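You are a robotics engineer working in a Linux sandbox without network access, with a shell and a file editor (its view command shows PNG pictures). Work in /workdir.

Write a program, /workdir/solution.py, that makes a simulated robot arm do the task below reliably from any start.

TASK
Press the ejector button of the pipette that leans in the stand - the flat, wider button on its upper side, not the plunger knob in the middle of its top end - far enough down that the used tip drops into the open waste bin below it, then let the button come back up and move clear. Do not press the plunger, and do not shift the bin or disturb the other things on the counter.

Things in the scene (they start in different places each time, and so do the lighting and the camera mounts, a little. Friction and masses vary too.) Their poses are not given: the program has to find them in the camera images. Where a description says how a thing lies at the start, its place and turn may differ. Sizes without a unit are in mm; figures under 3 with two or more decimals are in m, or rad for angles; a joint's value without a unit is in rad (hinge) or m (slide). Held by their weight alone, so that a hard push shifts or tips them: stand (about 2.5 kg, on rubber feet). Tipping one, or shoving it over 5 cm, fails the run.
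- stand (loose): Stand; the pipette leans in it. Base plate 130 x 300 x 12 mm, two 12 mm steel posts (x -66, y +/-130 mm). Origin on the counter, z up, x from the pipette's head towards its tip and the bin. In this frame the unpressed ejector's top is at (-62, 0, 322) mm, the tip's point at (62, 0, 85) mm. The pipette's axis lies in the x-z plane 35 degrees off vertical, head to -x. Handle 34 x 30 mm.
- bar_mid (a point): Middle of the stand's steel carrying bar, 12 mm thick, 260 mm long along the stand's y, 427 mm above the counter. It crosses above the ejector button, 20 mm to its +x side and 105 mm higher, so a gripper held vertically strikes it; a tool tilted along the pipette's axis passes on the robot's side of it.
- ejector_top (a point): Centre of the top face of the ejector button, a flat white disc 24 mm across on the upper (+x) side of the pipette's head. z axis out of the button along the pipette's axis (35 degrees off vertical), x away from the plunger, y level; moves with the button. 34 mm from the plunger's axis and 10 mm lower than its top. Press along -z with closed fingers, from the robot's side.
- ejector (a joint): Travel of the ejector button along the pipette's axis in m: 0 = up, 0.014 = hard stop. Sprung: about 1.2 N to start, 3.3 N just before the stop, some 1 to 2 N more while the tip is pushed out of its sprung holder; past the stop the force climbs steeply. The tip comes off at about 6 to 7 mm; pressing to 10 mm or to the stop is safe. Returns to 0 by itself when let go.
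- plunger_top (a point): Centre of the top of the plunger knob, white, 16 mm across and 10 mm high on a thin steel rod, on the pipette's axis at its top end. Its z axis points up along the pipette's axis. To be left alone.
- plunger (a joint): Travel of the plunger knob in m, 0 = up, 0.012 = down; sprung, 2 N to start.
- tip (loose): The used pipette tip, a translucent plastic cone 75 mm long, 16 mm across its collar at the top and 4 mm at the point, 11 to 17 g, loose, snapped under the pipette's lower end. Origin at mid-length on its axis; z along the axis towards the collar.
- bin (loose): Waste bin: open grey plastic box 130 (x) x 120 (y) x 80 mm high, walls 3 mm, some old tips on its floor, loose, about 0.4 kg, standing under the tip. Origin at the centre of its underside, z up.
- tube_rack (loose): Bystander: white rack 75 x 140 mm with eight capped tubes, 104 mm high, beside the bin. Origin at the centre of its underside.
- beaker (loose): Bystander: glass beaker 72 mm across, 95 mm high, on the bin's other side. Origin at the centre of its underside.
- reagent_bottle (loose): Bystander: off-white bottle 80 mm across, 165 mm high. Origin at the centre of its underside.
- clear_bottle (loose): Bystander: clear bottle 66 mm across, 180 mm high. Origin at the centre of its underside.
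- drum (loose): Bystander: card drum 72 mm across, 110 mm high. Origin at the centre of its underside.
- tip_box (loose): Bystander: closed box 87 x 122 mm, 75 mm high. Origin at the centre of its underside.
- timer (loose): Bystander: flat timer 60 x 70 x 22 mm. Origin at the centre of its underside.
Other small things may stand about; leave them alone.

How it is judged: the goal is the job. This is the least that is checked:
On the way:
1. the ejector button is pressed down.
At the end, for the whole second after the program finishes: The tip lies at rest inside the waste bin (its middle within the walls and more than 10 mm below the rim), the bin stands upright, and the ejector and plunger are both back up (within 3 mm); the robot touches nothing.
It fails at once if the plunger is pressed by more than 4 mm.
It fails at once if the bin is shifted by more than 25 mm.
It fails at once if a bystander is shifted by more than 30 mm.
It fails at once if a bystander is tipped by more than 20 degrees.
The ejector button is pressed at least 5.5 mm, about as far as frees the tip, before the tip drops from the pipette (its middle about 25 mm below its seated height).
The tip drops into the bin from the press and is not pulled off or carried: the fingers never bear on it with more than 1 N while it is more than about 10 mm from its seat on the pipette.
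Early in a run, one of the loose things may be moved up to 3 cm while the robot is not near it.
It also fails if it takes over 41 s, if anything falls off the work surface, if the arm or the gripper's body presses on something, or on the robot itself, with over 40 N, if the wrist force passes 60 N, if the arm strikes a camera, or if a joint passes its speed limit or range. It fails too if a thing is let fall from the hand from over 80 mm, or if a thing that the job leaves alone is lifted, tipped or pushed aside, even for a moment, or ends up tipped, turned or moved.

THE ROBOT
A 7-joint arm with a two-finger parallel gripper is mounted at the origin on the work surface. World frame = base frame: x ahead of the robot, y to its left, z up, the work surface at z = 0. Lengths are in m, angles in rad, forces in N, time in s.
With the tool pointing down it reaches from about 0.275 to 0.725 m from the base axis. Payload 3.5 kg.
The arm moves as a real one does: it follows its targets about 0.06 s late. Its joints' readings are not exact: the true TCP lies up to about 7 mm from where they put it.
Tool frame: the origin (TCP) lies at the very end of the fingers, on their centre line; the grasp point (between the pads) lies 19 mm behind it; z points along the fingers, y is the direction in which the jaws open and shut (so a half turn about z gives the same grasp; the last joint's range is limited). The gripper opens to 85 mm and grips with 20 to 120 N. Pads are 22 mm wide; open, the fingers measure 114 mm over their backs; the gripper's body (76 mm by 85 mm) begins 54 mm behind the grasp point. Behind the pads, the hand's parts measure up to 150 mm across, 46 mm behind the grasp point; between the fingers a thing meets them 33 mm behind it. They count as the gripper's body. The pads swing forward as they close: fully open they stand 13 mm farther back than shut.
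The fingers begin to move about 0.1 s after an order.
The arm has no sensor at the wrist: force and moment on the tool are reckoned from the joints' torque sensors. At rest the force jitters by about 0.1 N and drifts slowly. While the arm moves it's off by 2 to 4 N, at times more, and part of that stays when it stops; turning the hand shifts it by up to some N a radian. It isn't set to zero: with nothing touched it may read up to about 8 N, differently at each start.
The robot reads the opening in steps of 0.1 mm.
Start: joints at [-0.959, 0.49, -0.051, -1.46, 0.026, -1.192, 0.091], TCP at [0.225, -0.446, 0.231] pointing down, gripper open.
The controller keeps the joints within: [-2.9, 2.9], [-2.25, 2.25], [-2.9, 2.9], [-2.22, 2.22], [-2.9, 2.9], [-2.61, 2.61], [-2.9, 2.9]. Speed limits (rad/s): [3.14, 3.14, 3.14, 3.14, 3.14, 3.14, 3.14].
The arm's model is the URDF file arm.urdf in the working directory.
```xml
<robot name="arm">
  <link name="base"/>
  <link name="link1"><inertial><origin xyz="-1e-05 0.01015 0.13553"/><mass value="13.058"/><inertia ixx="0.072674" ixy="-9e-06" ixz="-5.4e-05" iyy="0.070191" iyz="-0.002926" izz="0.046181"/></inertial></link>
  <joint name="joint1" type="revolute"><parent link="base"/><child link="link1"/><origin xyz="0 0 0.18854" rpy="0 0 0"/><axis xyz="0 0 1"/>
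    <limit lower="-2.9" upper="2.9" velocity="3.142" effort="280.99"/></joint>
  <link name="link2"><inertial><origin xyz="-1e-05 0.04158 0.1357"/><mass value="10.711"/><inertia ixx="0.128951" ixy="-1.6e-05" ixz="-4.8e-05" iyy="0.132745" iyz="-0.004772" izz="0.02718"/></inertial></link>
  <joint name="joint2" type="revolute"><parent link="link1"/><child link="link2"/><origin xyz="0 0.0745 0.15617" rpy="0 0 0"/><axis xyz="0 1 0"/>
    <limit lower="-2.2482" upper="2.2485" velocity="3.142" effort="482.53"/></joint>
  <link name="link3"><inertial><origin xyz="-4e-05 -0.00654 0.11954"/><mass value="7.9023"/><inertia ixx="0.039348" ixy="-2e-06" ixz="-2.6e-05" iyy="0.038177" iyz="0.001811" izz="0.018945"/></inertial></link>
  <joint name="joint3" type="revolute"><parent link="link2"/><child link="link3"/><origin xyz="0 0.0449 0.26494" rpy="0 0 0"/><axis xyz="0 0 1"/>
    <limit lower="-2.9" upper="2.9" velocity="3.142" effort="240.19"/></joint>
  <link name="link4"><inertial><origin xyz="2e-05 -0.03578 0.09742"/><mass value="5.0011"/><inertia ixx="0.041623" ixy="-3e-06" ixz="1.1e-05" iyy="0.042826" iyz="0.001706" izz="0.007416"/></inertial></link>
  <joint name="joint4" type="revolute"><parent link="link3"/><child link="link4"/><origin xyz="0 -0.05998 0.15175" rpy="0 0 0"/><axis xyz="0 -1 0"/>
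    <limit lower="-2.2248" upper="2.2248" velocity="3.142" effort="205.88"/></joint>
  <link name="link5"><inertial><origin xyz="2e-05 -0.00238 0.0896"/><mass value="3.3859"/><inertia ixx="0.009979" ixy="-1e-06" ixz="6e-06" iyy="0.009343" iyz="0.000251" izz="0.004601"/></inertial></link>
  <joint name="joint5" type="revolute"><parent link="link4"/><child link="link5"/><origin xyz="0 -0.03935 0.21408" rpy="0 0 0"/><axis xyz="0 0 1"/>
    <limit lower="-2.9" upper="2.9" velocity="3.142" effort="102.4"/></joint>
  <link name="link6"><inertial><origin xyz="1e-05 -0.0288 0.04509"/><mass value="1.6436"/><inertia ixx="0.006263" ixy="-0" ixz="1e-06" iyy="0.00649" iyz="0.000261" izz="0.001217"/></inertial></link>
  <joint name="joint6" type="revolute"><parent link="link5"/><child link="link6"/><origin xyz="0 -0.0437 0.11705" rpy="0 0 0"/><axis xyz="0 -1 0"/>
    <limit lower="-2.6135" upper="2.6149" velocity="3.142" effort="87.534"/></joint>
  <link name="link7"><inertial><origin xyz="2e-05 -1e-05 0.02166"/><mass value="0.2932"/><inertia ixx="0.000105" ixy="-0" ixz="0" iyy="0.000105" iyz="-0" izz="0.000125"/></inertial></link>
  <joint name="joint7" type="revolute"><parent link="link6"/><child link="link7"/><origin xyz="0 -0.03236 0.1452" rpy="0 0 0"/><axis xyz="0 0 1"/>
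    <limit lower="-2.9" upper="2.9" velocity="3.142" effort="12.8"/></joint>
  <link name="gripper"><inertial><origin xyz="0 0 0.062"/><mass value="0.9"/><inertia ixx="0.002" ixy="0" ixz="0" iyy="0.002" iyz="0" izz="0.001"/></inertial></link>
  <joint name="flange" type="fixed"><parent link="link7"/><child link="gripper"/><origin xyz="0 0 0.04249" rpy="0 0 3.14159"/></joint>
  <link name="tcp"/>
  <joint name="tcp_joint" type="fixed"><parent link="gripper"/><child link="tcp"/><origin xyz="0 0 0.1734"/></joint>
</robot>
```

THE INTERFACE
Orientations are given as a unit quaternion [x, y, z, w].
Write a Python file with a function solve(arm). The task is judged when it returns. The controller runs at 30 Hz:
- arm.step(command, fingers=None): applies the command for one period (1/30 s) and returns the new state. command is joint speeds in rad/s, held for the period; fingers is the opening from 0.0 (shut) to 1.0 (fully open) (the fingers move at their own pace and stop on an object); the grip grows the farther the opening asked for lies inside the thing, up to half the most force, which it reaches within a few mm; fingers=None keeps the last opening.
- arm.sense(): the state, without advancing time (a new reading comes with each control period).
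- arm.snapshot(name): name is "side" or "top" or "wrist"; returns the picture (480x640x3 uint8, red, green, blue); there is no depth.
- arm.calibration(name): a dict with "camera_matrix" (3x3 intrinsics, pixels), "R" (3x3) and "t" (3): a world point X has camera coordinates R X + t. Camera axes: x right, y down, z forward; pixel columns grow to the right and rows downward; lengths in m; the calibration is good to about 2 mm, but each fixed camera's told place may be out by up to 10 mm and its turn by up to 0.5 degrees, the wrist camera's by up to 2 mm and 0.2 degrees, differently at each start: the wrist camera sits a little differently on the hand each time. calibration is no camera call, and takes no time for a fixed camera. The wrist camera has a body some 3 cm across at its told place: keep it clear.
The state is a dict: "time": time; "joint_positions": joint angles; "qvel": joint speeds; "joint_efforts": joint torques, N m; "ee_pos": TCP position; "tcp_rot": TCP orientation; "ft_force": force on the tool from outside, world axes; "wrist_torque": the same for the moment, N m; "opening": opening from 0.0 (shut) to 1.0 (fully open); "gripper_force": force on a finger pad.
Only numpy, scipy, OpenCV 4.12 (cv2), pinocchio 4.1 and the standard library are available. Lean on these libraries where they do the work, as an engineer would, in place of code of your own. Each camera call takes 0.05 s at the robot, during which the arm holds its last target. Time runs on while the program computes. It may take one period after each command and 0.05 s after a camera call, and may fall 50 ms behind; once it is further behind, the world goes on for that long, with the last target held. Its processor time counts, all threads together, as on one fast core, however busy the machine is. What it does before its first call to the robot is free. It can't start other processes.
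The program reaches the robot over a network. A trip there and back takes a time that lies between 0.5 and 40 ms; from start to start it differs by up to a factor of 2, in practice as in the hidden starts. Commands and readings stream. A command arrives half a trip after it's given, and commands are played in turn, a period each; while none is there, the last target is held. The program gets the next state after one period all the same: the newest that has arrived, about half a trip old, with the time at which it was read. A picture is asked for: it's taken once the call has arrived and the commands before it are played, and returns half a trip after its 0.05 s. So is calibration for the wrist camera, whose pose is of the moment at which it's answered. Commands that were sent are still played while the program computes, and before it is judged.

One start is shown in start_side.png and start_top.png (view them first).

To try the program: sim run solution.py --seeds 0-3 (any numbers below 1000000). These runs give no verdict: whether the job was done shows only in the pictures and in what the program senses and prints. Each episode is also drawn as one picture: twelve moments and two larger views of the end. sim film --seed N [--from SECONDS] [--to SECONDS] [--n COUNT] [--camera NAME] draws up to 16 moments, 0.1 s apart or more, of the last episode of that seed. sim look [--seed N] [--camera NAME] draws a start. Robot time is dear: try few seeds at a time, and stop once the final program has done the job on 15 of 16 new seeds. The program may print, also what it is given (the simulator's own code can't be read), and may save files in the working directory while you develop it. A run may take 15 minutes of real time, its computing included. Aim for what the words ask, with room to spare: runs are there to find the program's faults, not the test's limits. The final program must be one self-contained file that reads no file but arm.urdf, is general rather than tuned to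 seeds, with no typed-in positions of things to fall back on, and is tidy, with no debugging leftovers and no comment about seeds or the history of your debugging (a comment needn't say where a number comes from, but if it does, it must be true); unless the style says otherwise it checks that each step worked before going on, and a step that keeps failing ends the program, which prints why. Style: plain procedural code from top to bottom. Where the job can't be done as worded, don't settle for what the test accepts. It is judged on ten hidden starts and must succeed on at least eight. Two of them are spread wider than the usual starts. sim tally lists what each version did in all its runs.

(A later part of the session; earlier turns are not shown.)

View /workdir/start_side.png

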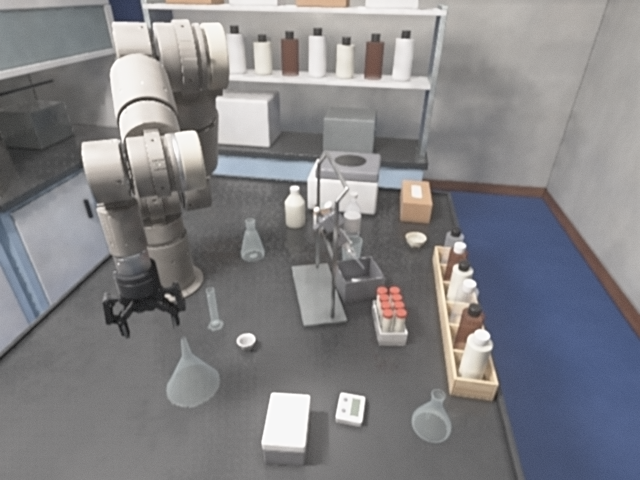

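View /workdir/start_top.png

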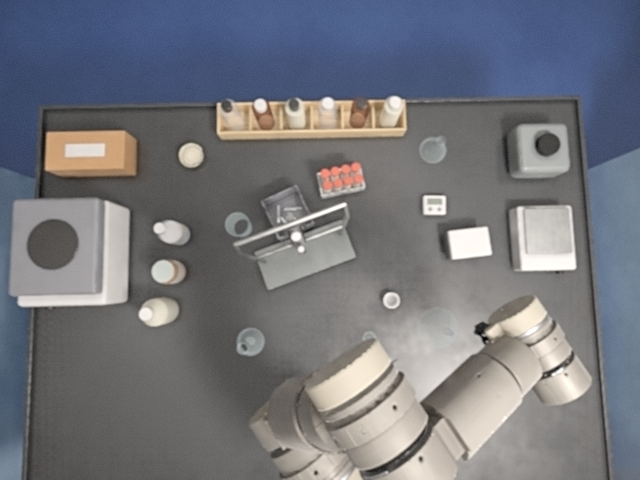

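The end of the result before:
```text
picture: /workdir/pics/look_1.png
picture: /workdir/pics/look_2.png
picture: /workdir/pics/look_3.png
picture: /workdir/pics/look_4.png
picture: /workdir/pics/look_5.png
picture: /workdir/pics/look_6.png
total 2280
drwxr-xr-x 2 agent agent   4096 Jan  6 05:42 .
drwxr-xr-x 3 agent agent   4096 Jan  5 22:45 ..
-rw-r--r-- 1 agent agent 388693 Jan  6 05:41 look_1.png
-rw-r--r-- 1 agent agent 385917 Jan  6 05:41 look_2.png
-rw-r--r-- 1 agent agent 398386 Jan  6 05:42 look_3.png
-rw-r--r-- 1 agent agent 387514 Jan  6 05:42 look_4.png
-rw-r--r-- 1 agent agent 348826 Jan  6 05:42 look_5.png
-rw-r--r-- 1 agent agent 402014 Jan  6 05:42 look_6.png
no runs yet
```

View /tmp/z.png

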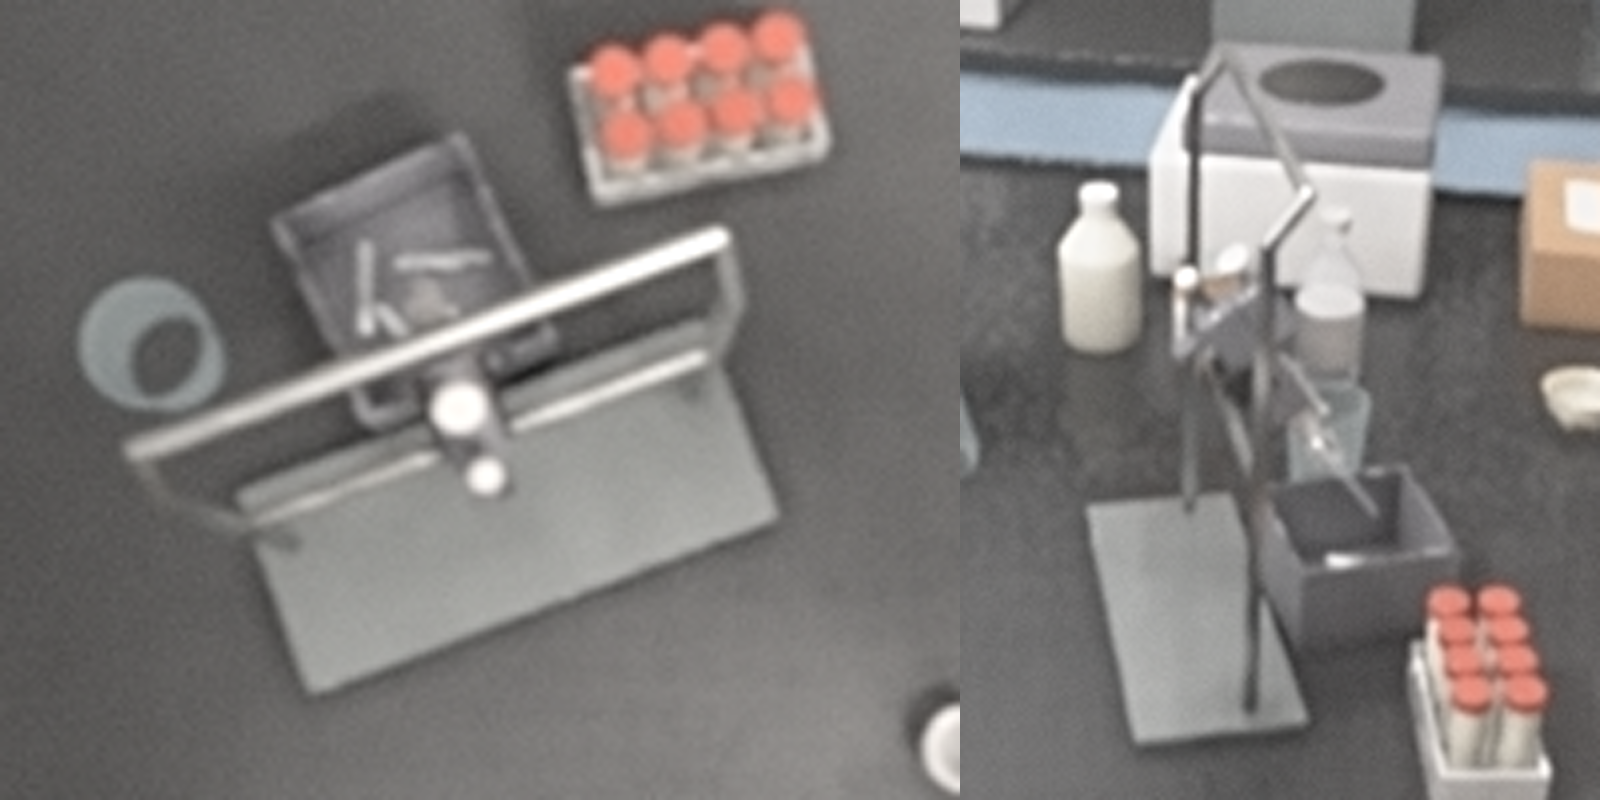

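```bash
cd /workdir; python3 -c "
import cv2,numpy as np
I=[cv2.imread(f'pics/look_{i}.png') for i in range(1,7)]
print([i.shape for i in I])
cv2.imwrite('/tmp/z.png',np.vstack([np.hstack(I[:3]),np.hstack(I[3:])]))"
```

View /tmp/z.png

```text
[(480, 640, 3), (480, 640, 3), (480, 640, 3), (480, 640, 3), (480, 640, 3), (480, 640, 3)]
```

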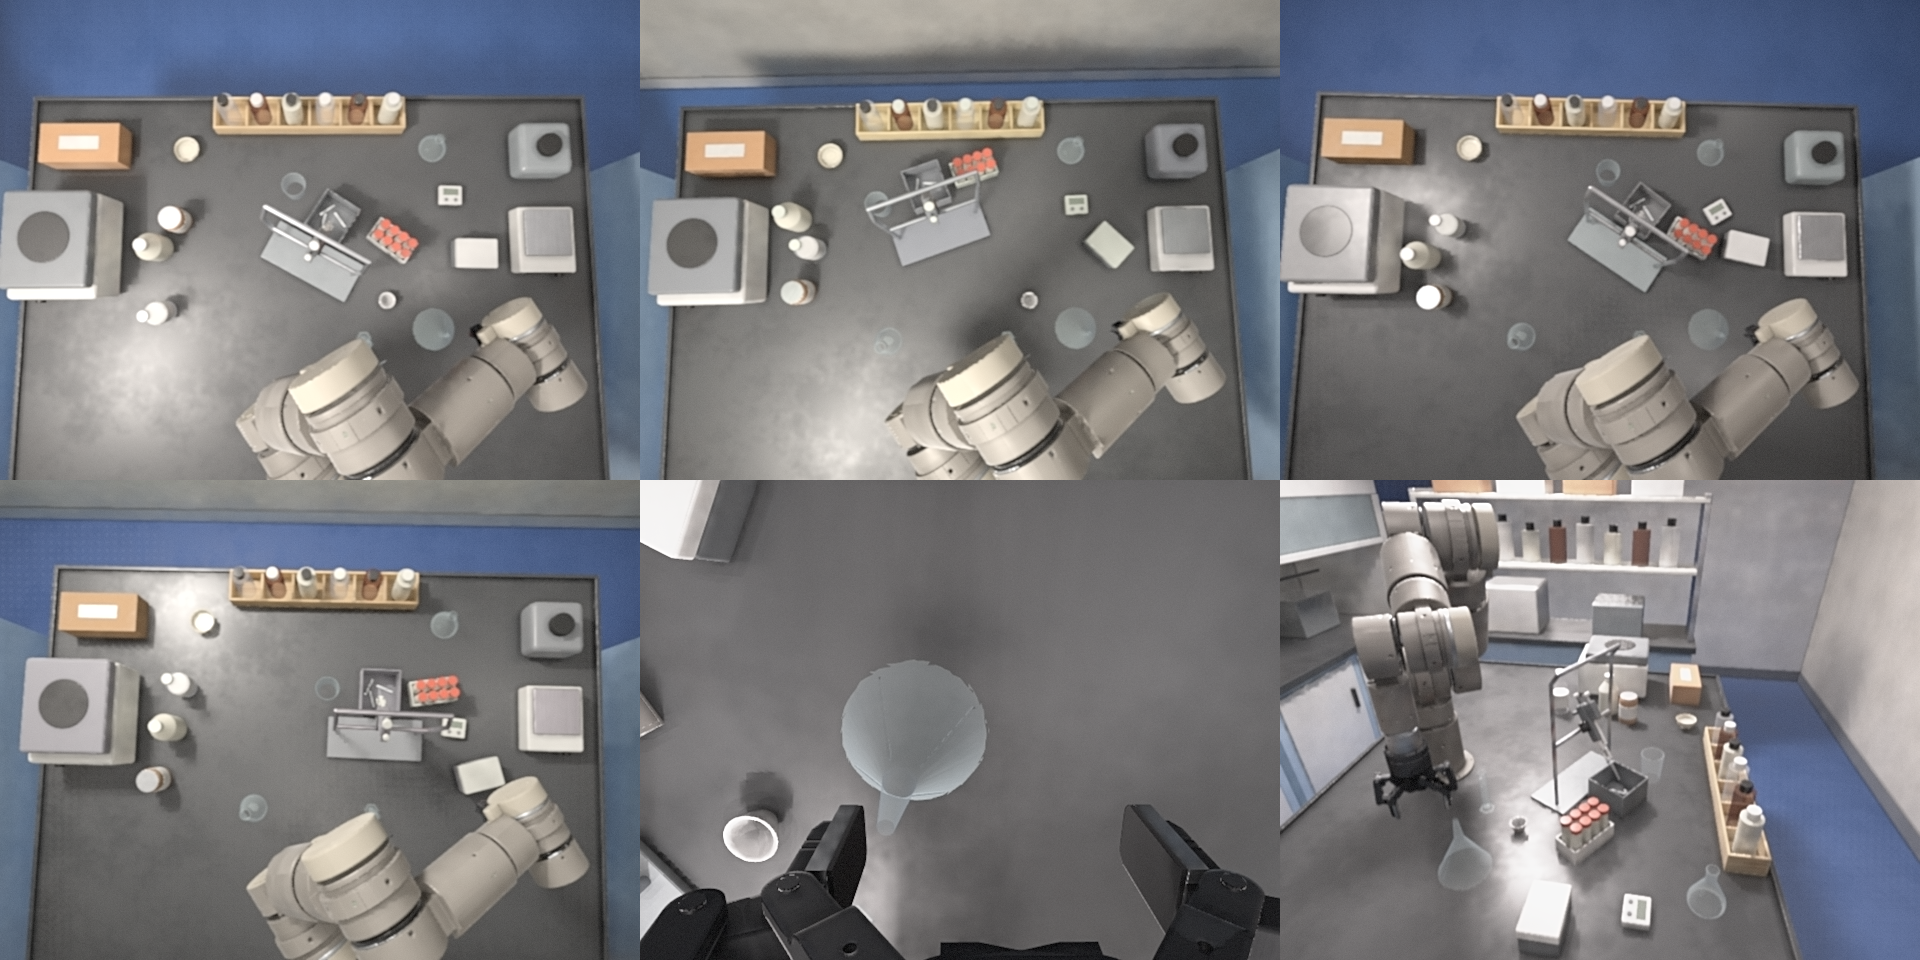

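```bash
cd /workdir; mkdir -p dev; cat > dev/probe.py <<'E'
import numpy as np, cv2, pickle
from scipy.spatial.transform import Rotation as Ro
def solve(arm):
    np.set_printoptions(precision=4,suppress=True)
    for i in range(30): s=arm.step(np.zeros(7),0.0)
    print(s)
    D={}
    for n in ['top','side','wrist']:
        im=arm.snapshot(n);c=arm.calibration(n);D[n]=(im,c)
        R=np.array(c['R']);t=np.array(c['t']);print(n,c,-R.T@t)
    T=Ro.from_quat(s['tcp_rot']).as_matrix()
    print(T);print('cam in tool',T.T@(-R.T@t-s['ee_pos']),T.T@R.T)
    pickle.dump((D,s),open('dev/probe.pk','wb'))
    cv2.imwrite('dev/w.png',im[...,::-1])
E
sim run dev/probe.py --seeds 0
```

View /workdir/dev/w.png

```text
seed 0: ran (2.47 s)
  peaks (forces smoothed over 0.04 s; joint_speed as a share of its limit): {'wrist_N': 0.23, 'joint_speed': 0.0}
  printed:
    {'time': 1.0, 'joint_positions': array([-0.9586,  0.4899, -0.049 , -1.4666,  0.0267, -1.1923,  0.0911]), 'qvel': array([-0.0004,  0.0003, -0.0012, -0.0018,  0.0008, -0.0023, -0.0004]), 'joint_efforts': array([ -1.5451, -76.6654,  -8.8818,  24.2704,  -2.9883,   0.1115,
             0.0499]), 'ee_pos': array([ 0.2244, -0.4434,  0.2291]), 'tcp_rot': array([ 0.8518, -0.5239, -0.0026, -0.0023]), 'ft_force': array([ 2.1571,  1.7836, -3.5243]), 'wrist_torque': array([ 0.2695, -0.1854,  0.0644]), 'gripper_force': 0.0, 'opening': 0.0}
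    top {'camera_matrix': array([[435.6995,   0.    , 325.9968],
           [  0.    , 435.6995, 233.5418],
           [  0.    ,   0.    ,   1.    ]]), 'R': array([[-0.0102, -0.9999,  0.0017],
           [-0.9949,  0.01  , -0.1003],
           [ 0.1003, -0.0027, -0.995 ]]), 't': array([-0.0449,  0.5502,  1.3376])} [ 0.4128 -0.0467  1.3861]
    side {'camera_matrix': array([[410.7377,   0.    , 318.5256],
           [  0.    , 410.7377, 241.9042],
           [  0.    ,   0.    ,   1.    ]]), 'R': array([[ 0.9913,  0.1317,  0.0062],
           [ 0.0713, -0.4958, -0.8655],
           [-0.1109,  0.8584, -0.5009]]), 't': array([-0.5162,  0.155 ,  1.3626])} [ 0.6518 -1.0248  0.8198]
    wrist {'camera_matrix': array([[436.178 ,   0.    , 317.899 ],
           [  0.    , 436.178 , 244.0192],
           [  0.    ,   0.    ,   1.    ]]), 'R': array([[-0.8924, -0.4513, -0.0013],
           [-0.4309,  0.8511,  0.3   ],
           [-0.1343,  0.2682, -0.954 ]]), 't': array([0.0109, 0.4344, 0.5261])} [ 0.2676 -0.5059  0.3715]
    [[ 0.451  -0.8925 -0.0021]
     [-0.8925 -0.451   0.0066]
     [-0.0068 -0.0011 -1.    ]]
    cam in tool [ 0.0743 -0.0104 -0.143 ] [[ 0.0004 -0.956  -0.2935]
     [ 1.      0.0004 -0.0001]
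     [ 0.0002 -0.2935  0.956 ]]
seed 0 drawn, picture: /workdir/pics/film_1_0.png
1 run
```

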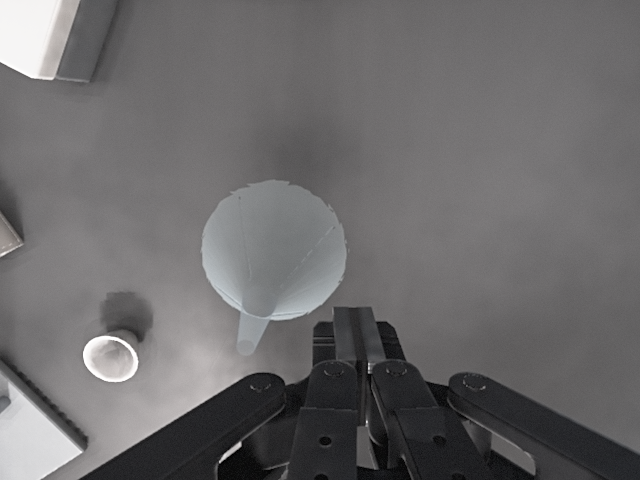

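```bash
cd /workdir; mkdir -p dev/tops; for s in $(seq 4 27); do p=$(sim look --seed $s --camera top | awk '{print $2}'); mv $p dev/tops/$s.png; done; for s in 0 1 2 3; do cp pics/look_$((s+1)).png dev/tops/$s.png; done
python3 -c "
import cv2,numpy as np,pickle
I=[cv2.imread(f'dev/tops/{i}.png')[110:360,170:490] for i in range(4,28)]
cv2.imwrite('/tmp/z.png',np.vstack([np.hstack(I[k:k+6]) for k in range(0,24,6)]))
D,s=pickle.load(open('dev/probe.pk','rb'))
cv2.imwrite('/tmp/y.png',cv2.resize(D['top'][0][180:320,240:400,::-1],None,fx=7,fy=7,interpolation=cv2.INTER_CUBIC))"
```

View /tmp/z.png

View /tmp/y.png

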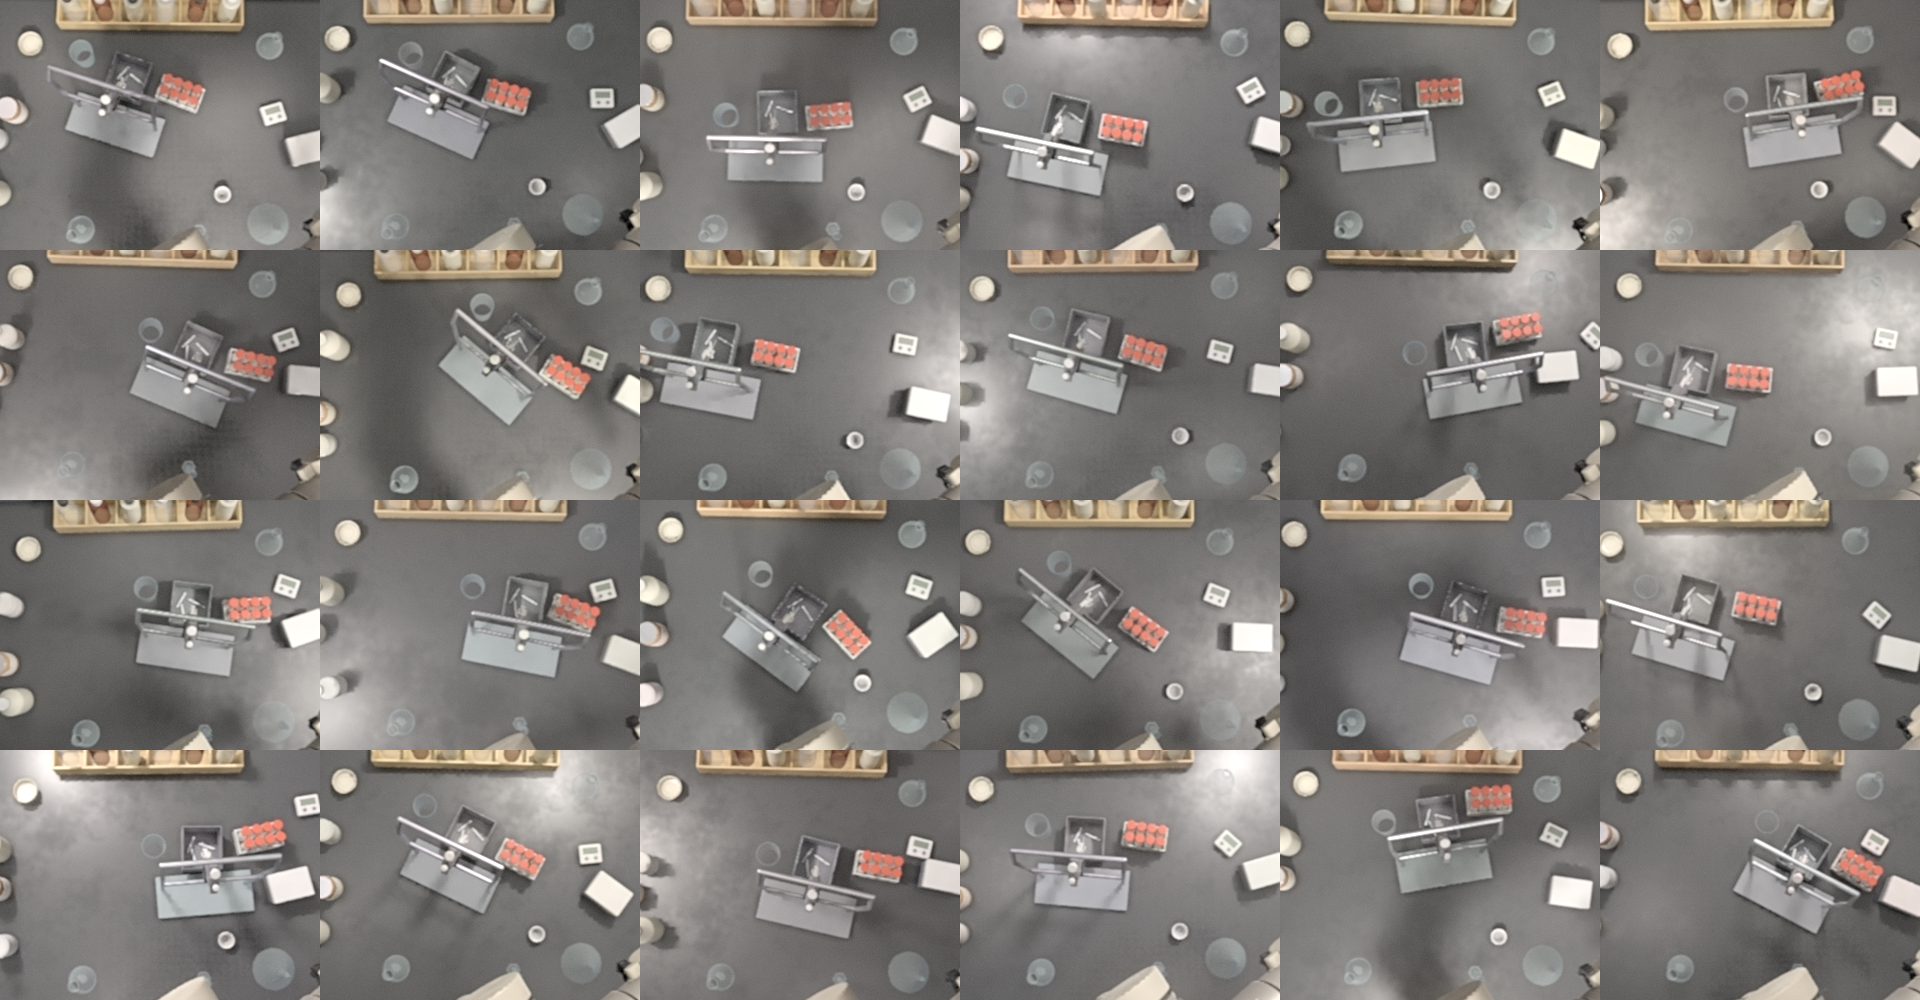

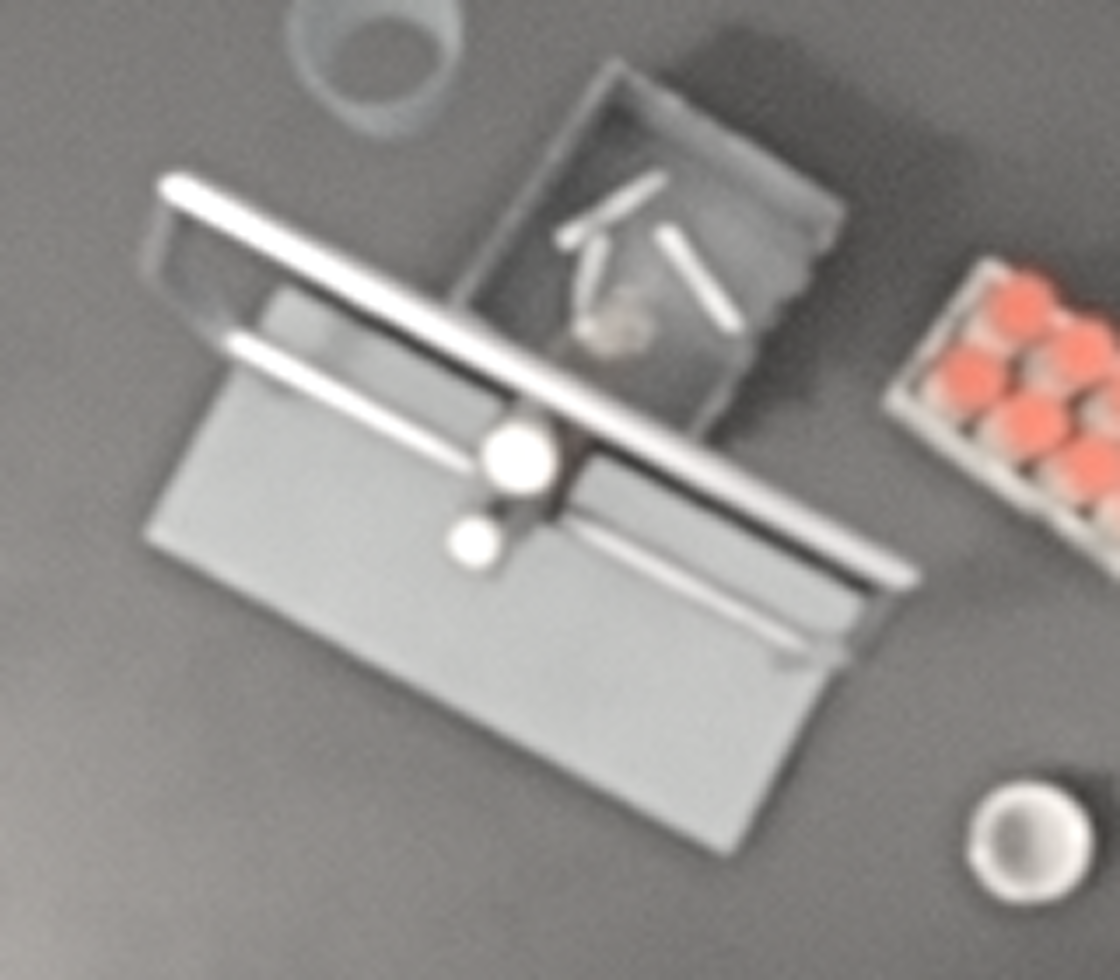

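```bash
cd /workdir; python3 -c "
import numpy as np,pickle
np.set_printoptions(precision=4,suppress=True)
D,s=pickle.load(open('dev/probe.pk','rb'));c=D['top'][1];K,R,t=c['camera_matrix'],c['R'],c['t']
def bp(u,v,z):
    u=(u+.5)/7-.5+240;v=(v+.5)/7-.5+180;o=-R.T@t;d=R.T@np.linalg.solve(K,[u,v,1]);return o+d*(z-o[2])/d[2]
E=bp(520,457,.322);b1=bp(165,183,.427);b2=bp(915,580,.427);y=(b1-b2)/np.linalg.norm(b1-b2);x=np.cross(y,[0,0,1]);M=np.array([x,y,[0,0,1]])
print(E,np.degrees(np.arctan2(x[1],x[0])))
for n,p in dict(pl=bp(474,541,.311),b1=b1,b2=b2,c1=bp(143,538,.012),c2=bp(731,858,.012),c3=bp(283,285,.012),c4=bp(872,600,.012),bin1=bp(615,60,.08),bin2=bp(845,208,.08)).items(): print(n,M@(p-E)+[-.062,0,.322])
"
```

```text
[ 0.4925 -0.0196  0.322 ] -28.560830579808957
pl [-0.0952  0.001   0.311 ]
b1 [-0.0436  0.1348  0.427 ]
b2 [-0.0436 -0.1339  0.427 ]
c1 [-0.1573  0.1507  0.012 ]
c2 [-0.1593 -0.1495  0.012 ]
c3 [-0.0268  0.15    0.012 ]
c4 [-0.0279 -0.1521  0.012 ]
bin1 [0.123  0.0592 0.08  ]
bin2 [ 0.1123 -0.0592  0.08  ]
```

```bash
cd /workdir; cat > dev/base.py <<'E'
import cv2
import numpy as np
import pinocchio as pin

DT = 1 / 30

# The stand and the pipette, in the stand's frame (m).
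LEAN = np.radians(35)
AXIS = np.array([-np.sin(LEAN), 0, np.cos(LEAN)])      # up the pipette
ACROSS = np.array([np.cos(LEAN), 0, np.sin(LEAN)])     # from plunger to ejector
LEVEL = np.array([0.0, 1.0, 0.0])
EJECTOR = np.array([-0.062, 0, 0.322])
PLUNGER = EJECTOR - 0.034 * ACROSS + 0.010 * AXIS
BAR = np.array([-0.042, 0, 0.427])
PLATE = np.array([-0.093, 0, 0.012])                   # middle of the plate's top
EJECTOR_RADIUS, PLUNGER_RADIUS, BAR_RADIUS = 0.012, 0.008, 0.006
BAR_HALF, PLATE_HALF = 0.130, (0.065, 0.150)

MODEL = pin.buildModelFromUrdf("arm.urdf")
DATA = MODEL.createData()
TCP = MODEL.getFrameId("tcp")
JOINT_RANGE = np.array([2.9, 2.25, 2.9, 2.22, 2.9, 2.61, 2.9]) - 0.04


class StepFailed(Exception):
    pass


def tool_pose(q):
    pin.framesForwardKinematics(MODEL, DATA, q)
    return DATA.oMf[TCP].copy()


def joints_for(goal, q):
    """The joint angles near q that put the tool at the goal pose."""
    for _ in range(200):
        error = pin.log6(tool_pose(q).actInv(goal)).vector
        if np.linalg.norm(error) < 1e-6:
            return q
        jacobian = pin.computeFrameJacobian(MODEL, DATA, q, TCP)
        ease = np.clip((JOINT_RANGE - np.abs(q)) / 0.3, 0.02, 1)
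        weighted = jacobian * ease
        step = weighted.T @ np.linalg.solve(weighted @ jacobian.T + 1e-5 * np.eye(6), error)
        q = np.clip(q + step * min(1, 0.1 / np.abs(step).max()), -JOINT_RANGE, JOINT_RANGE)
    raise StepFailed("the pose needed is out of the arm's reach")


def stand_pose(x, y, z, yaw):
    return pin.SE3(pin.rpy.rpyToMatrix(0, 0, yaw), np.array([x, y, z]))


def over_ejector(stand, gap):
    """The tool pointing down the pipette's axis, its fingertips a gap above the ejector."""
    return stand * pin.SE3(np.column_stack([ACROSS, -LEVEL, -AXIS]), EJECTOR + gap * AXIS)


def hold(arm, seconds, fingers=None):
    """Stand still; returns the joint angles and the force, averaged over the last readings."""
    states = [arm.step(np.zeros(7), fingers) for _ in range(round(seconds / DT))][-4:]
    return (np.mean([s["joint_positions"] for s in states], axis=0),
            np.mean([s["ft_force"] for s in states], axis=0))


def line_path(q, goal, speed):
    start = tool_pose(q)
    shift = goal.translation - start.translation
    turn = pin.log3(start.rotation.T @ goal.rotation)
    path = [q]
    for share in np.linspace(0, 1, 41)[1:]:
        pose = pin.SE3(start.rotation @ pin.exp3(share * turn), start.translation + share * shift)
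        path.append(joints_for(pose, path[-1]))
    return np.array(path), np.linalg.norm(shift) / speed


def follow(arm, path, seconds):
    knots = np.linspace(0, 1, len(path))
    seconds = max(seconds, 0.5, np.abs(np.diff(path, axis=0)).max() / knots[1] / 0.6)
    t = np.linspace(0, 1, round(seconds / DT) + 1)
    share = t ** 3 * (10 - 15 * t + 6 * t ** 2)
    samples = np.column_stack([np.interp(share, knots, joint) for joint in np.transpose(path)])
    for step in np.diff(samples, axis=0):
        arm.step(step / DT)
    return hold(arm, 0.5)[0]


def project(camera, points):
    pixels = (points @ np.transpose(camera["R"]) + camera["t"]) @ np.transpose(camera["camera_matrix"])
    return pixels[..., :2] / pixels[..., 2:]


def sample(image, pixels):
    return cv2.remap(image, pixels.astype(np.float32), None, cv2.INTER_LINEAR, borderMode=cv2.BORDER_REPLICATE)


def edge_field(image):
    gx, gy = (cv2.Sobel(image, cv2.CV_32F, *order, scale=1 / 8) for order in ((1, 0), (0, 1)))
    strength = gx ** 2 + gy ** 2 + 3.0 ** 2
    return (gx ** 2 - gy ** 2) / strength, 2 * gx * gy / strength


def find_stand(grey, camera):
    cell, half = 0.003, 76
    xs, ys = np.arange(0.15, 0.95, cell), np.arange(-0.6, 0.6, cell)
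    gx, gy = np.meshgrid(xs, ys)
    plate, buttons, bar = (sample(grey, project(camera, np.dstack([gx, gy, np.full_like(gx, p[2])])))
                           for p in (PLATE, EJECTOR, BAR))
    plate, bar = edge_field(plate), edge_field(bar)
    spots = np.tanh((cv2.GaussianBlur(buttons, None, 2) - cv2.GaussianBlur(buttons, None, 5)) / 40)
    best = (-np.inf, None)
    allsc=[]
    for yaw in np.radians(np.arange(-90, 91, 3)):
        turn = pin.rpy.rpyToMatrix(0, 0, yaw)[:2, :2] / cell
        c, s = np.float32(np.cos(2 * yaw)), np.float32(np.sin(2 * yaw))
        def mean_at(field, points):
            padded = np.pad(field, half)
            offs = np.rint(np.array(points) @ turn.T).astype(int) + half
            return sum(padded[v:v + len(ys), u:u + len(xs)] for u, v in offs) / len(offs)
        pe = cv2.GaussianBlur(c * plate[0] + s * plate[1], None, 1)
        be = cv2.GaussianBlur(c * bar[0] + s * bar[1], None, 1)
        run = np.linspace(-0.95, 0.95, 12)
        score = (mean_at(pe, [(PLATE[0] - PLATE_HALF[0], k * PLATE_HALF[1]) for k in run])
                 - mean_at(pe, [(PLATE[0] + k * PLATE_HALF[0], side * PLATE_HALF[1]) for k in run[::2] for side in (-1, 1)])
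                 + mean_at(be, [(BAR[0] + side * BAR_RADIUS, k * BAR_HALF) for k in run for side in (-1, 1)])
                 + mean_at(spots, [EJECTOR[:2]])) / 4
        allsc.append(score)
        _, peak, _, (u, v) = cv2.minMaxLoc(score)
        if peak > best[0]:
            best = (peak, (xs[u], ys[v], 0, yaw))
    m=np.max(allsc,0); m[np.hypot(gx-best[1][0],gy-best[1][1])<0.04]=0
    return best+(m.max(),)
E
cat > dev/t1.py <<'E'
import sys,pickle,time;sys.path.insert(0,'dev')
from base import *
np.set_printoptions(precision=3,suppress=True)
cv2.setNumThreads(0)
D,s=pickle.load(open('dev/probe.pk','rb'));c=D['top'][1];O=[]
for i in range(28):
    im=cv2.imread(f'dev/tops/{i}.png');t=time.time()
    sc,p,s2=find_stand(cv2.cvtColor(im,cv2.COLOR_BGR2GRAY).astype(np.float32),c);t=time.time()-t
    S=stand_pose(*p)
    q=s['joint_positions'];P=tool_pose(q);P.translation[2]=.5
    q1=line_path(q,P,1)[0][-1];q2=joints_for(over_ejector(S,.13),q1);q3=line_path(q2,over_ejector(S,-.014),1)[0][-1]
    print(i,round(sc,2),round(s2,2),np.array(p),round(t,2),q2,q3)
    for u in project(c,np.array([S.act(x) for x in (EJECTOR,PLUNGER,BAR+.13*LEVEL,BAR-.13*LEVEL)])): cv2.circle(im,tuple(np.rint(u).astype(int)),2,(0,0,255),-1)
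    u,v=project(c,S.act(EJECTOR)).astype(int);O.append(cv2.resize(im[v-70:v+70,u-80:u+80],None,fx=1.6,fy=1.6))
print(q1)
cv2.imwrite('/tmp/z.png',np.vstack([np.hstack(O[k:k+7]) for k in range(0,28,7)]))
E
python3 dev/t1.py
```

View /tmp/z.png

```text
0 0.82 0.41 [ 0.546 -0.051  0.    -0.524] 0.16 [-0.21  -0.375  0.667 -2.088 -0.319 -1.02   1.109] [ 0.21   0.031  0.142 -2.18  -0.794 -0.672  1.447]
1 0.74 0.42 [0.648 0.06  0.    0.314] 0.13 [-0.291 -0.107  0.294 -1.737  0.254 -0.932 -0.394] [-0.232  0.131  0.375 -1.87   0.114 -0.551 -0.268]
2 0.75 0.37 [ 0.579 -0.141  0.    -0.628] 0.12 [-0.204 -0.216  0.492 -1.996 -0.452 -0.996  1.11 ] [-0.251  0.046  0.417 -2.161 -0.793 -0.637  1.371]
3 0.65 0.46 [ 0.558 -0.201  0.     0.   ] 0.12 [-0.649 -0.115  0.061 -1.707  0.382 -1.053 -0.693] [-0.586  0.099  0.147 -1.857  0.388 -0.661 -0.688]
4 0.73 0.38 [ 0.639  0.051  0.    -0.314] 0.12 [-0.06  -0.156  0.638 -1.942 -0.458 -0.976  1.096] [-0.121  0.102  0.616 -2.1   -0.831 -0.675  1.386]
5 0.75 0.45 [ 0.645  0.033  0.    -0.419] 0.12 [-0.039 -0.097  0.65  -1.899 -0.535 -1.05   1.245] [-0.1    0.146  0.605 -2.049 -0.862 -0.758  1.485]
Traceback (most recent call last):
  File "/workdir/dev/t1.py", line 11, in <module>
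    q1=line_path(q,P,1)[0][-1];q2=joints_for(over_ejector(S,.13),q1);q3=line_path(q2,over_ejector(S,-.014),1)[0][-1]
                                                                        ~~~~~~~~~^^^^^^^^^^^^^^^^^^^^^^^^^^^^
  File "/workdir/dev/base.py", line 71, in line_path
    path.append(joints_for(pose, path[-1]))
                ~~~~~~~~~~^^^^^^^^^^^^^^^^
  File "/workdir/dev/base.py", line 45, in joints_for
    raise StepFailed("the pose needed is out of the arm's reach")
base.StepFailed: the pose needed is out of the arm's reach
```

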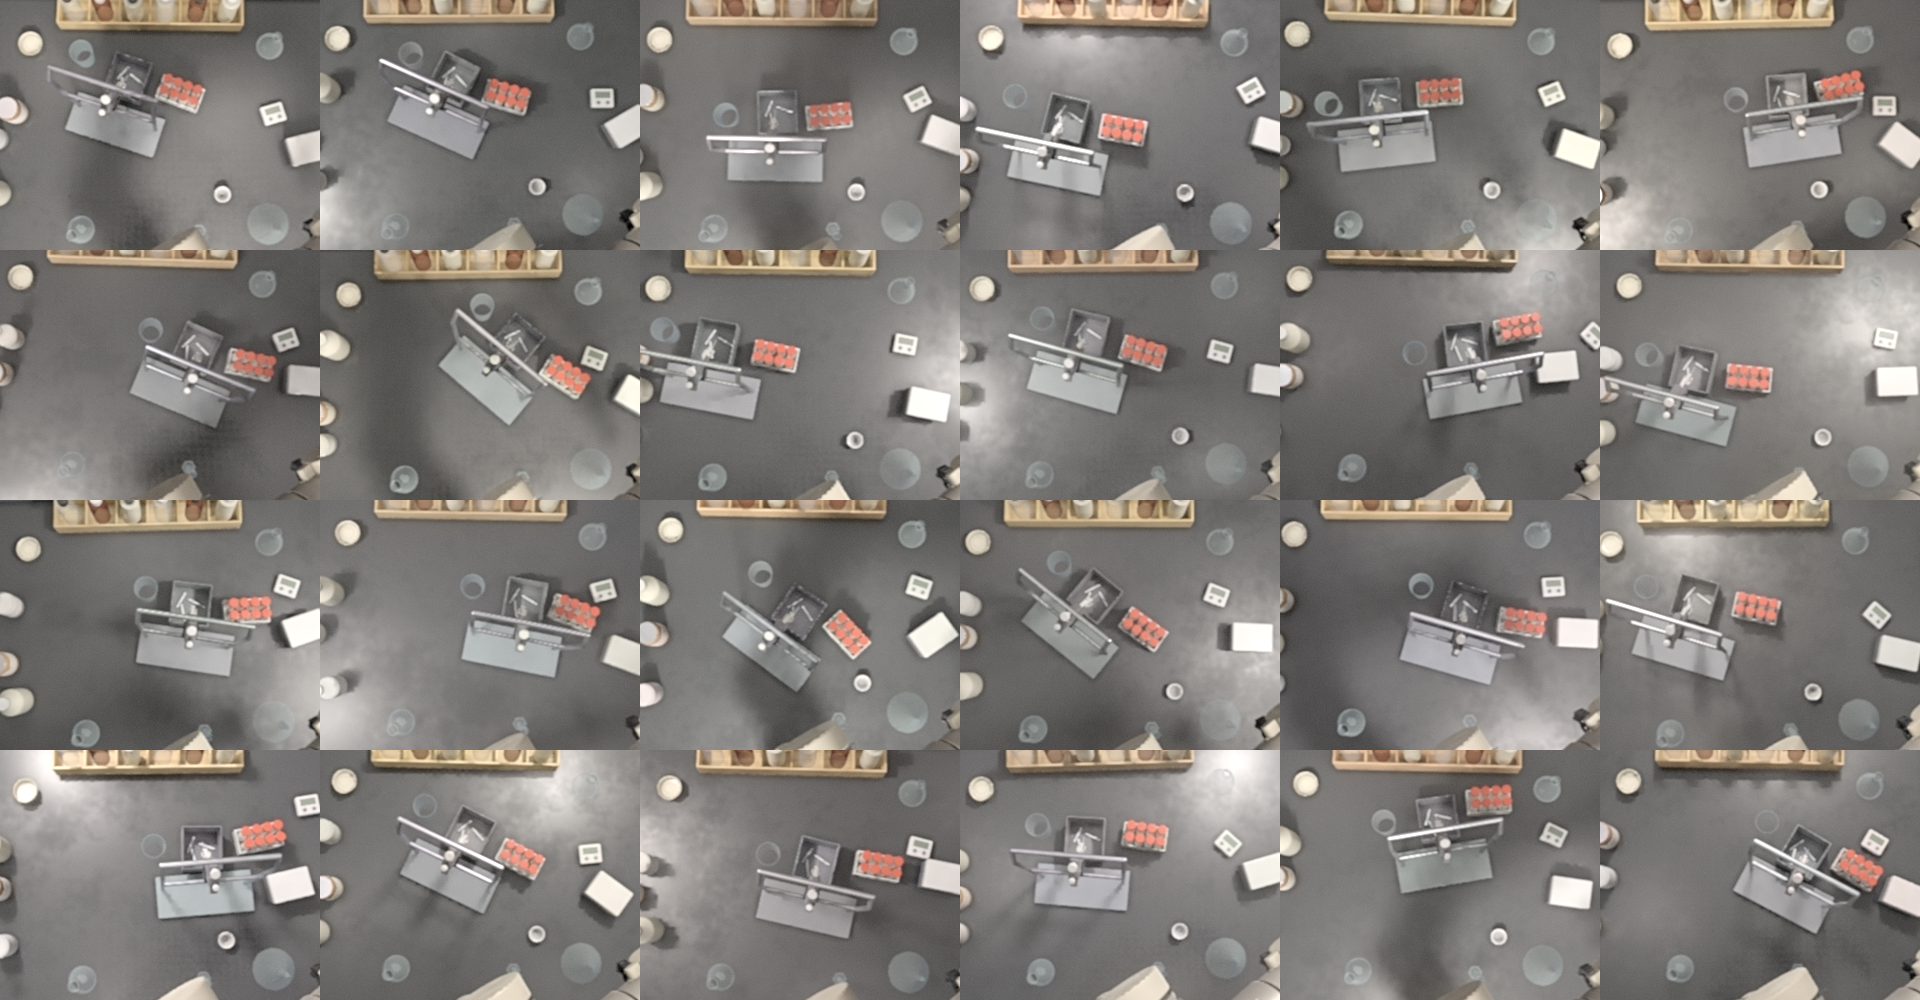

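```bash
cd /workdir; sed -i '/q1=line_path/d; s/,q2,q3)/);PP.append(p)/; s/^print(q1)/np.save("dev\/poses.npy",PP)/; s/;O=\[\]/;O=[];PP=[]/' dev/t1.py; python3 dev/t1.py
cat > dev/t2.py <<'E'
import sys;sys.path.insert(0,'dev')
from base import *
from scipy.optimize import least_squares
np.set_printoptions(precision=2,suppress=True)
for p in [(.55,0,0,0),(.5,0,0,0),(.5,.15,0,-.3),(.5,-.2,0,-.5),(.5,0,0,-.7),(.5,0,0,.4),(.5,.2,0,.3)]:
    G=over_ejector(stand_pose(*p),-.016);print(p)
    for q3 in [-1.2,-.8,-.4,0,.4,.8,1.2]:
        f=lambda x:pin.log6(tool_pose(np.insert(x,2,q3)).actInv(G)).vector
        r=least_squares(f,[-q3,0,-2,0,-.7,0]);print('   ',np.insert(r.x,2,q3),round(r.cost,6))
E
python3 dev/t2.py
```

View /tmp/z.png

```text
0 0.82 0.41 [ 0.546 -0.051  0.    -0.524] 0.17
1 0.74 0.42 [0.648 0.06  0.    0.314] 0.13
2 0.75 0.37 [ 0.579 -0.141  0.    -0.628] 0.13
3 0.65 0.46 [ 0.558 -0.201  0.     0.   ] 0.13
4 0.73 0.38 [ 0.639  0.051  0.    -0.314] 0.13
5 0.75 0.45 [ 0.645  0.033  0.    -0.419] 0.13
6 0.65 0.41 [ 0.525  0.012  0.    -0.052] 0.13
7 0.7 0.43 [ 0.513  0.117  0.    -0.209] 0.13
8 0.69 0.36 [0.57  0.111 0.    0.052] 0.13
9 0.74 0.41 [ 0.588 -0.147  0.     0.157] 0.12
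10 0.55 0.37 [ 0.564 -0.159  0.    -0.419] 0.13
11 0.68 0.4 [ 0.597 -0.138  0.    -0.733] 0.13
12 0.72 0.43 [ 0.591  0.201  0.    -0.209] 0.12
13 0.63 0.45 [ 0.609  0.048  0.    -0.314] 0.13
14 0.61 0.43 [ 0.579 -0.15   0.     0.157] 0.12
15 0.67 0.37 [ 0.516  0.147  0.    -0.262] 0.13
16 0.68 0.41 [ 0.564 -0.153  0.    -0.157] 0.12
17 0.65 0.4 [ 0.552 -0.177  0.    -0.209] 0.13
18 0.6 0.37 [ 0.54  -0.018  0.    -0.628] 0.12
19 0.66 0.4 [ 0.591  0.039  0.    -0.681] 0.12
20 0.59 0.33 [ 0.54  -0.129  0.    -0.367] 0.12
21 0.67 0.45 [ 0.57   0.15   0.    -0.314] 0.12
22 0.76 0.51 [ 0.582 -0.195  0.     0.052] 0.12
23 0.63 0.41 [ 0.621 -0.012  0.    -0.524] 0.13
24 0.69 0.43 [ 0.531 -0.099  0.    -0.209] 0.12
25 0.63 0.43 [ 0.597  0.045  0.    -0.157] 0.12
26 0.64 0.43 [ 0.654 -0.06   0.     0.157] 0.12
27 0.68 0.42 [ 0.564 -0.18   0.    -0.524] 0.12
(0.55, 0, 0, 0)
    [ 0.92  0.64 -1.2  -1.69  0.99 -0.72 -0.63] 0.0
    [ 0.89  0.32 -0.8  -1.86  0.27 -0.47 -0.02] 0.0
    [ 0.58  0.11 -0.4  -2.02 -0.17 -0.43  0.33] 0.0
    [ 0.19 -0.02  0.   -2.14 -0.26 -0.43  0.39] 0.0
    [-0.22 -0.13  0.4  -2.24 -0.15 -0.43  0.31] 0.0
    [-0.63 -0.26  0.8  -2.29  0.16 -0.44  0.08] 0.0
    [-1.27 -0.6   1.2  -2.22  0.93 -0.67 -0.57] 0.0
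(0.5, 0, 0, 0)
    [ 1.16  0.48 -1.2  -1.86  0.73 -0.56 -0.38] 0.0
    [ 1.1   0.1  -0.8  -2.1  -0.29 -0.41  0.55] 0.0
    [ 0.67 -0.04 -0.4  -2.18 -0.4  -0.44  0.58] 0.0
    [ 0.22 -0.15  0.   -2.26 -0.3  -0.44  0.45] 0.0
    [-0.22 -0.26  0.4  -2.32 -0.03 -0.45  0.22] 0.0
    [-0.72 -0.42  0.8  -2.33  0.45 -0.52 -0.19] 0.0
    [-1.4  -0.76  1.2  -2.29  1.18 -0.8  -0.81] 0.000548
(0.5, 0.15, 0, -0.3)
    [ 1.54  0.84 -1.2  -1.68  0.44 -0.69  0.67] 0.0
    [ 1.49  0.47 -0.8  -1.87 -0.34 -0.66  1.34] 0.0
    [ 1.2   0.23 -0.4  -2.   -0.68 -0.76  1.59] 0.0
    [ 0.83  0.09  0.   -2.12 -0.79 -0.82  1.66] 0.0
    [ 0.46 -0.02  0.4  -2.24 -0.79 -0.82  1.68] 0.0
    [ 0.09 -0.13  0.8  -2.34 -0.69 -0.78  1.67] 0.0
    [-0.29 -0.31  1.2  -2.4  -0.46 -0.68  1.56] 0.0
(0.5, -0.2, 0, -0.5)
    [ 0.69  0.64 -1.2  -1.74  0.82 -0.62 -0.3 ] 0.0
    [ 0.65  0.29 -0.8  -1.96 -0.09 -0.42  0.5 ] 0.0
    [ 0.3   0.09 -0.4  -2.1  -0.48 -0.44  0.8 ] 0.0
    [-0.11 -0.04  0.   -2.21 -0.53 -0.45  0.81] 0.0
    [-0.51 -0.15  0.4  -2.31 -0.41 -0.43  0.73] 0.0
    [-0.91 -0.29  0.8  -2.37 -0.1  -0.42  0.51] 0.0
    [-1.5  -0.6   1.2  -2.28  0.74 -0.58 -0.22] 0.0
(0.5, 0, 0, -0.7)
    [ 1.3   0.86 -1.2  -1.68  0.37 -0.75  0.87] 0.0
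    [ 1.25  0.48 -0.8  -1.86 -0.35 -0.76  1.48] 0.0
    [ 0.97  0.25 -0.4  -1.98 -0.66 -0.86  1.71] 0.0
    [ 0.61  0.11  0.   -2.1  -0.77 -0.92  1.79] 0.0
    [ 0.23 -0.    0.4  -2.22 -0.77 -0.93  1.81] 0.0
    [-0.13 -0.12  0.8  -2.32 -0.68 -0.89  1.8 ] 0.0
    [-1.5  -1.35  1.2  -2.07  1.07 -1.18  0.2 ] 0.0
(0.5, 0, 0, 0.4)
    [ 1.8  -0.45 -1.2  -2.07 -0.76 -0.72  0.56] 0.0
    [ 0.49  0.26 -0.8  -1.77  0.78 -0.81 -1.09] 0.0
    [ 0.2   0.08 -0.4  -1.88  0.55 -0.74 -0.92] 0.0
    [-0.2  -0.04  0.   -1.99  0.51 -0.74 -0.9 ] 0.0
    [-0.64 -0.16  0.4  -2.09  0.6  -0.77 -0.98] 0.0
    [-1.11 -0.31  0.8  -2.17  0.83 -0.85 -1.14] 0.0
    [-1.85 -0.75  1.2  -2.19  1.34 -1.27 -1.52] 9.3e-05
(0.5, 0.2, 0, 0.3)
    [ 1.42  0.63 -1.2  -1.74  0.87 -0.64 -0.4 ] 0.0
    [ 1.38  0.28 -0.8  -1.94 -0.01 -0.42  0.37] 0.0
    [ 1.04  0.08 -0.4  -2.09 -0.41 -0.43  0.67] 0.0
    [ 0.63 -0.04  0.   -2.2  -0.45 -0.44  0.69] 0.0
    [ 0.22 -0.15  0.4  -2.3  -0.32 -0.43  0.59] 0.0
    [-0.18 -0.29  0.8  -2.35  0.01 -0.42  0.35] 0.0
    [-0.87 -0.67  1.2  -2.25  0.93 -0.68 -0.46] 0.0
```

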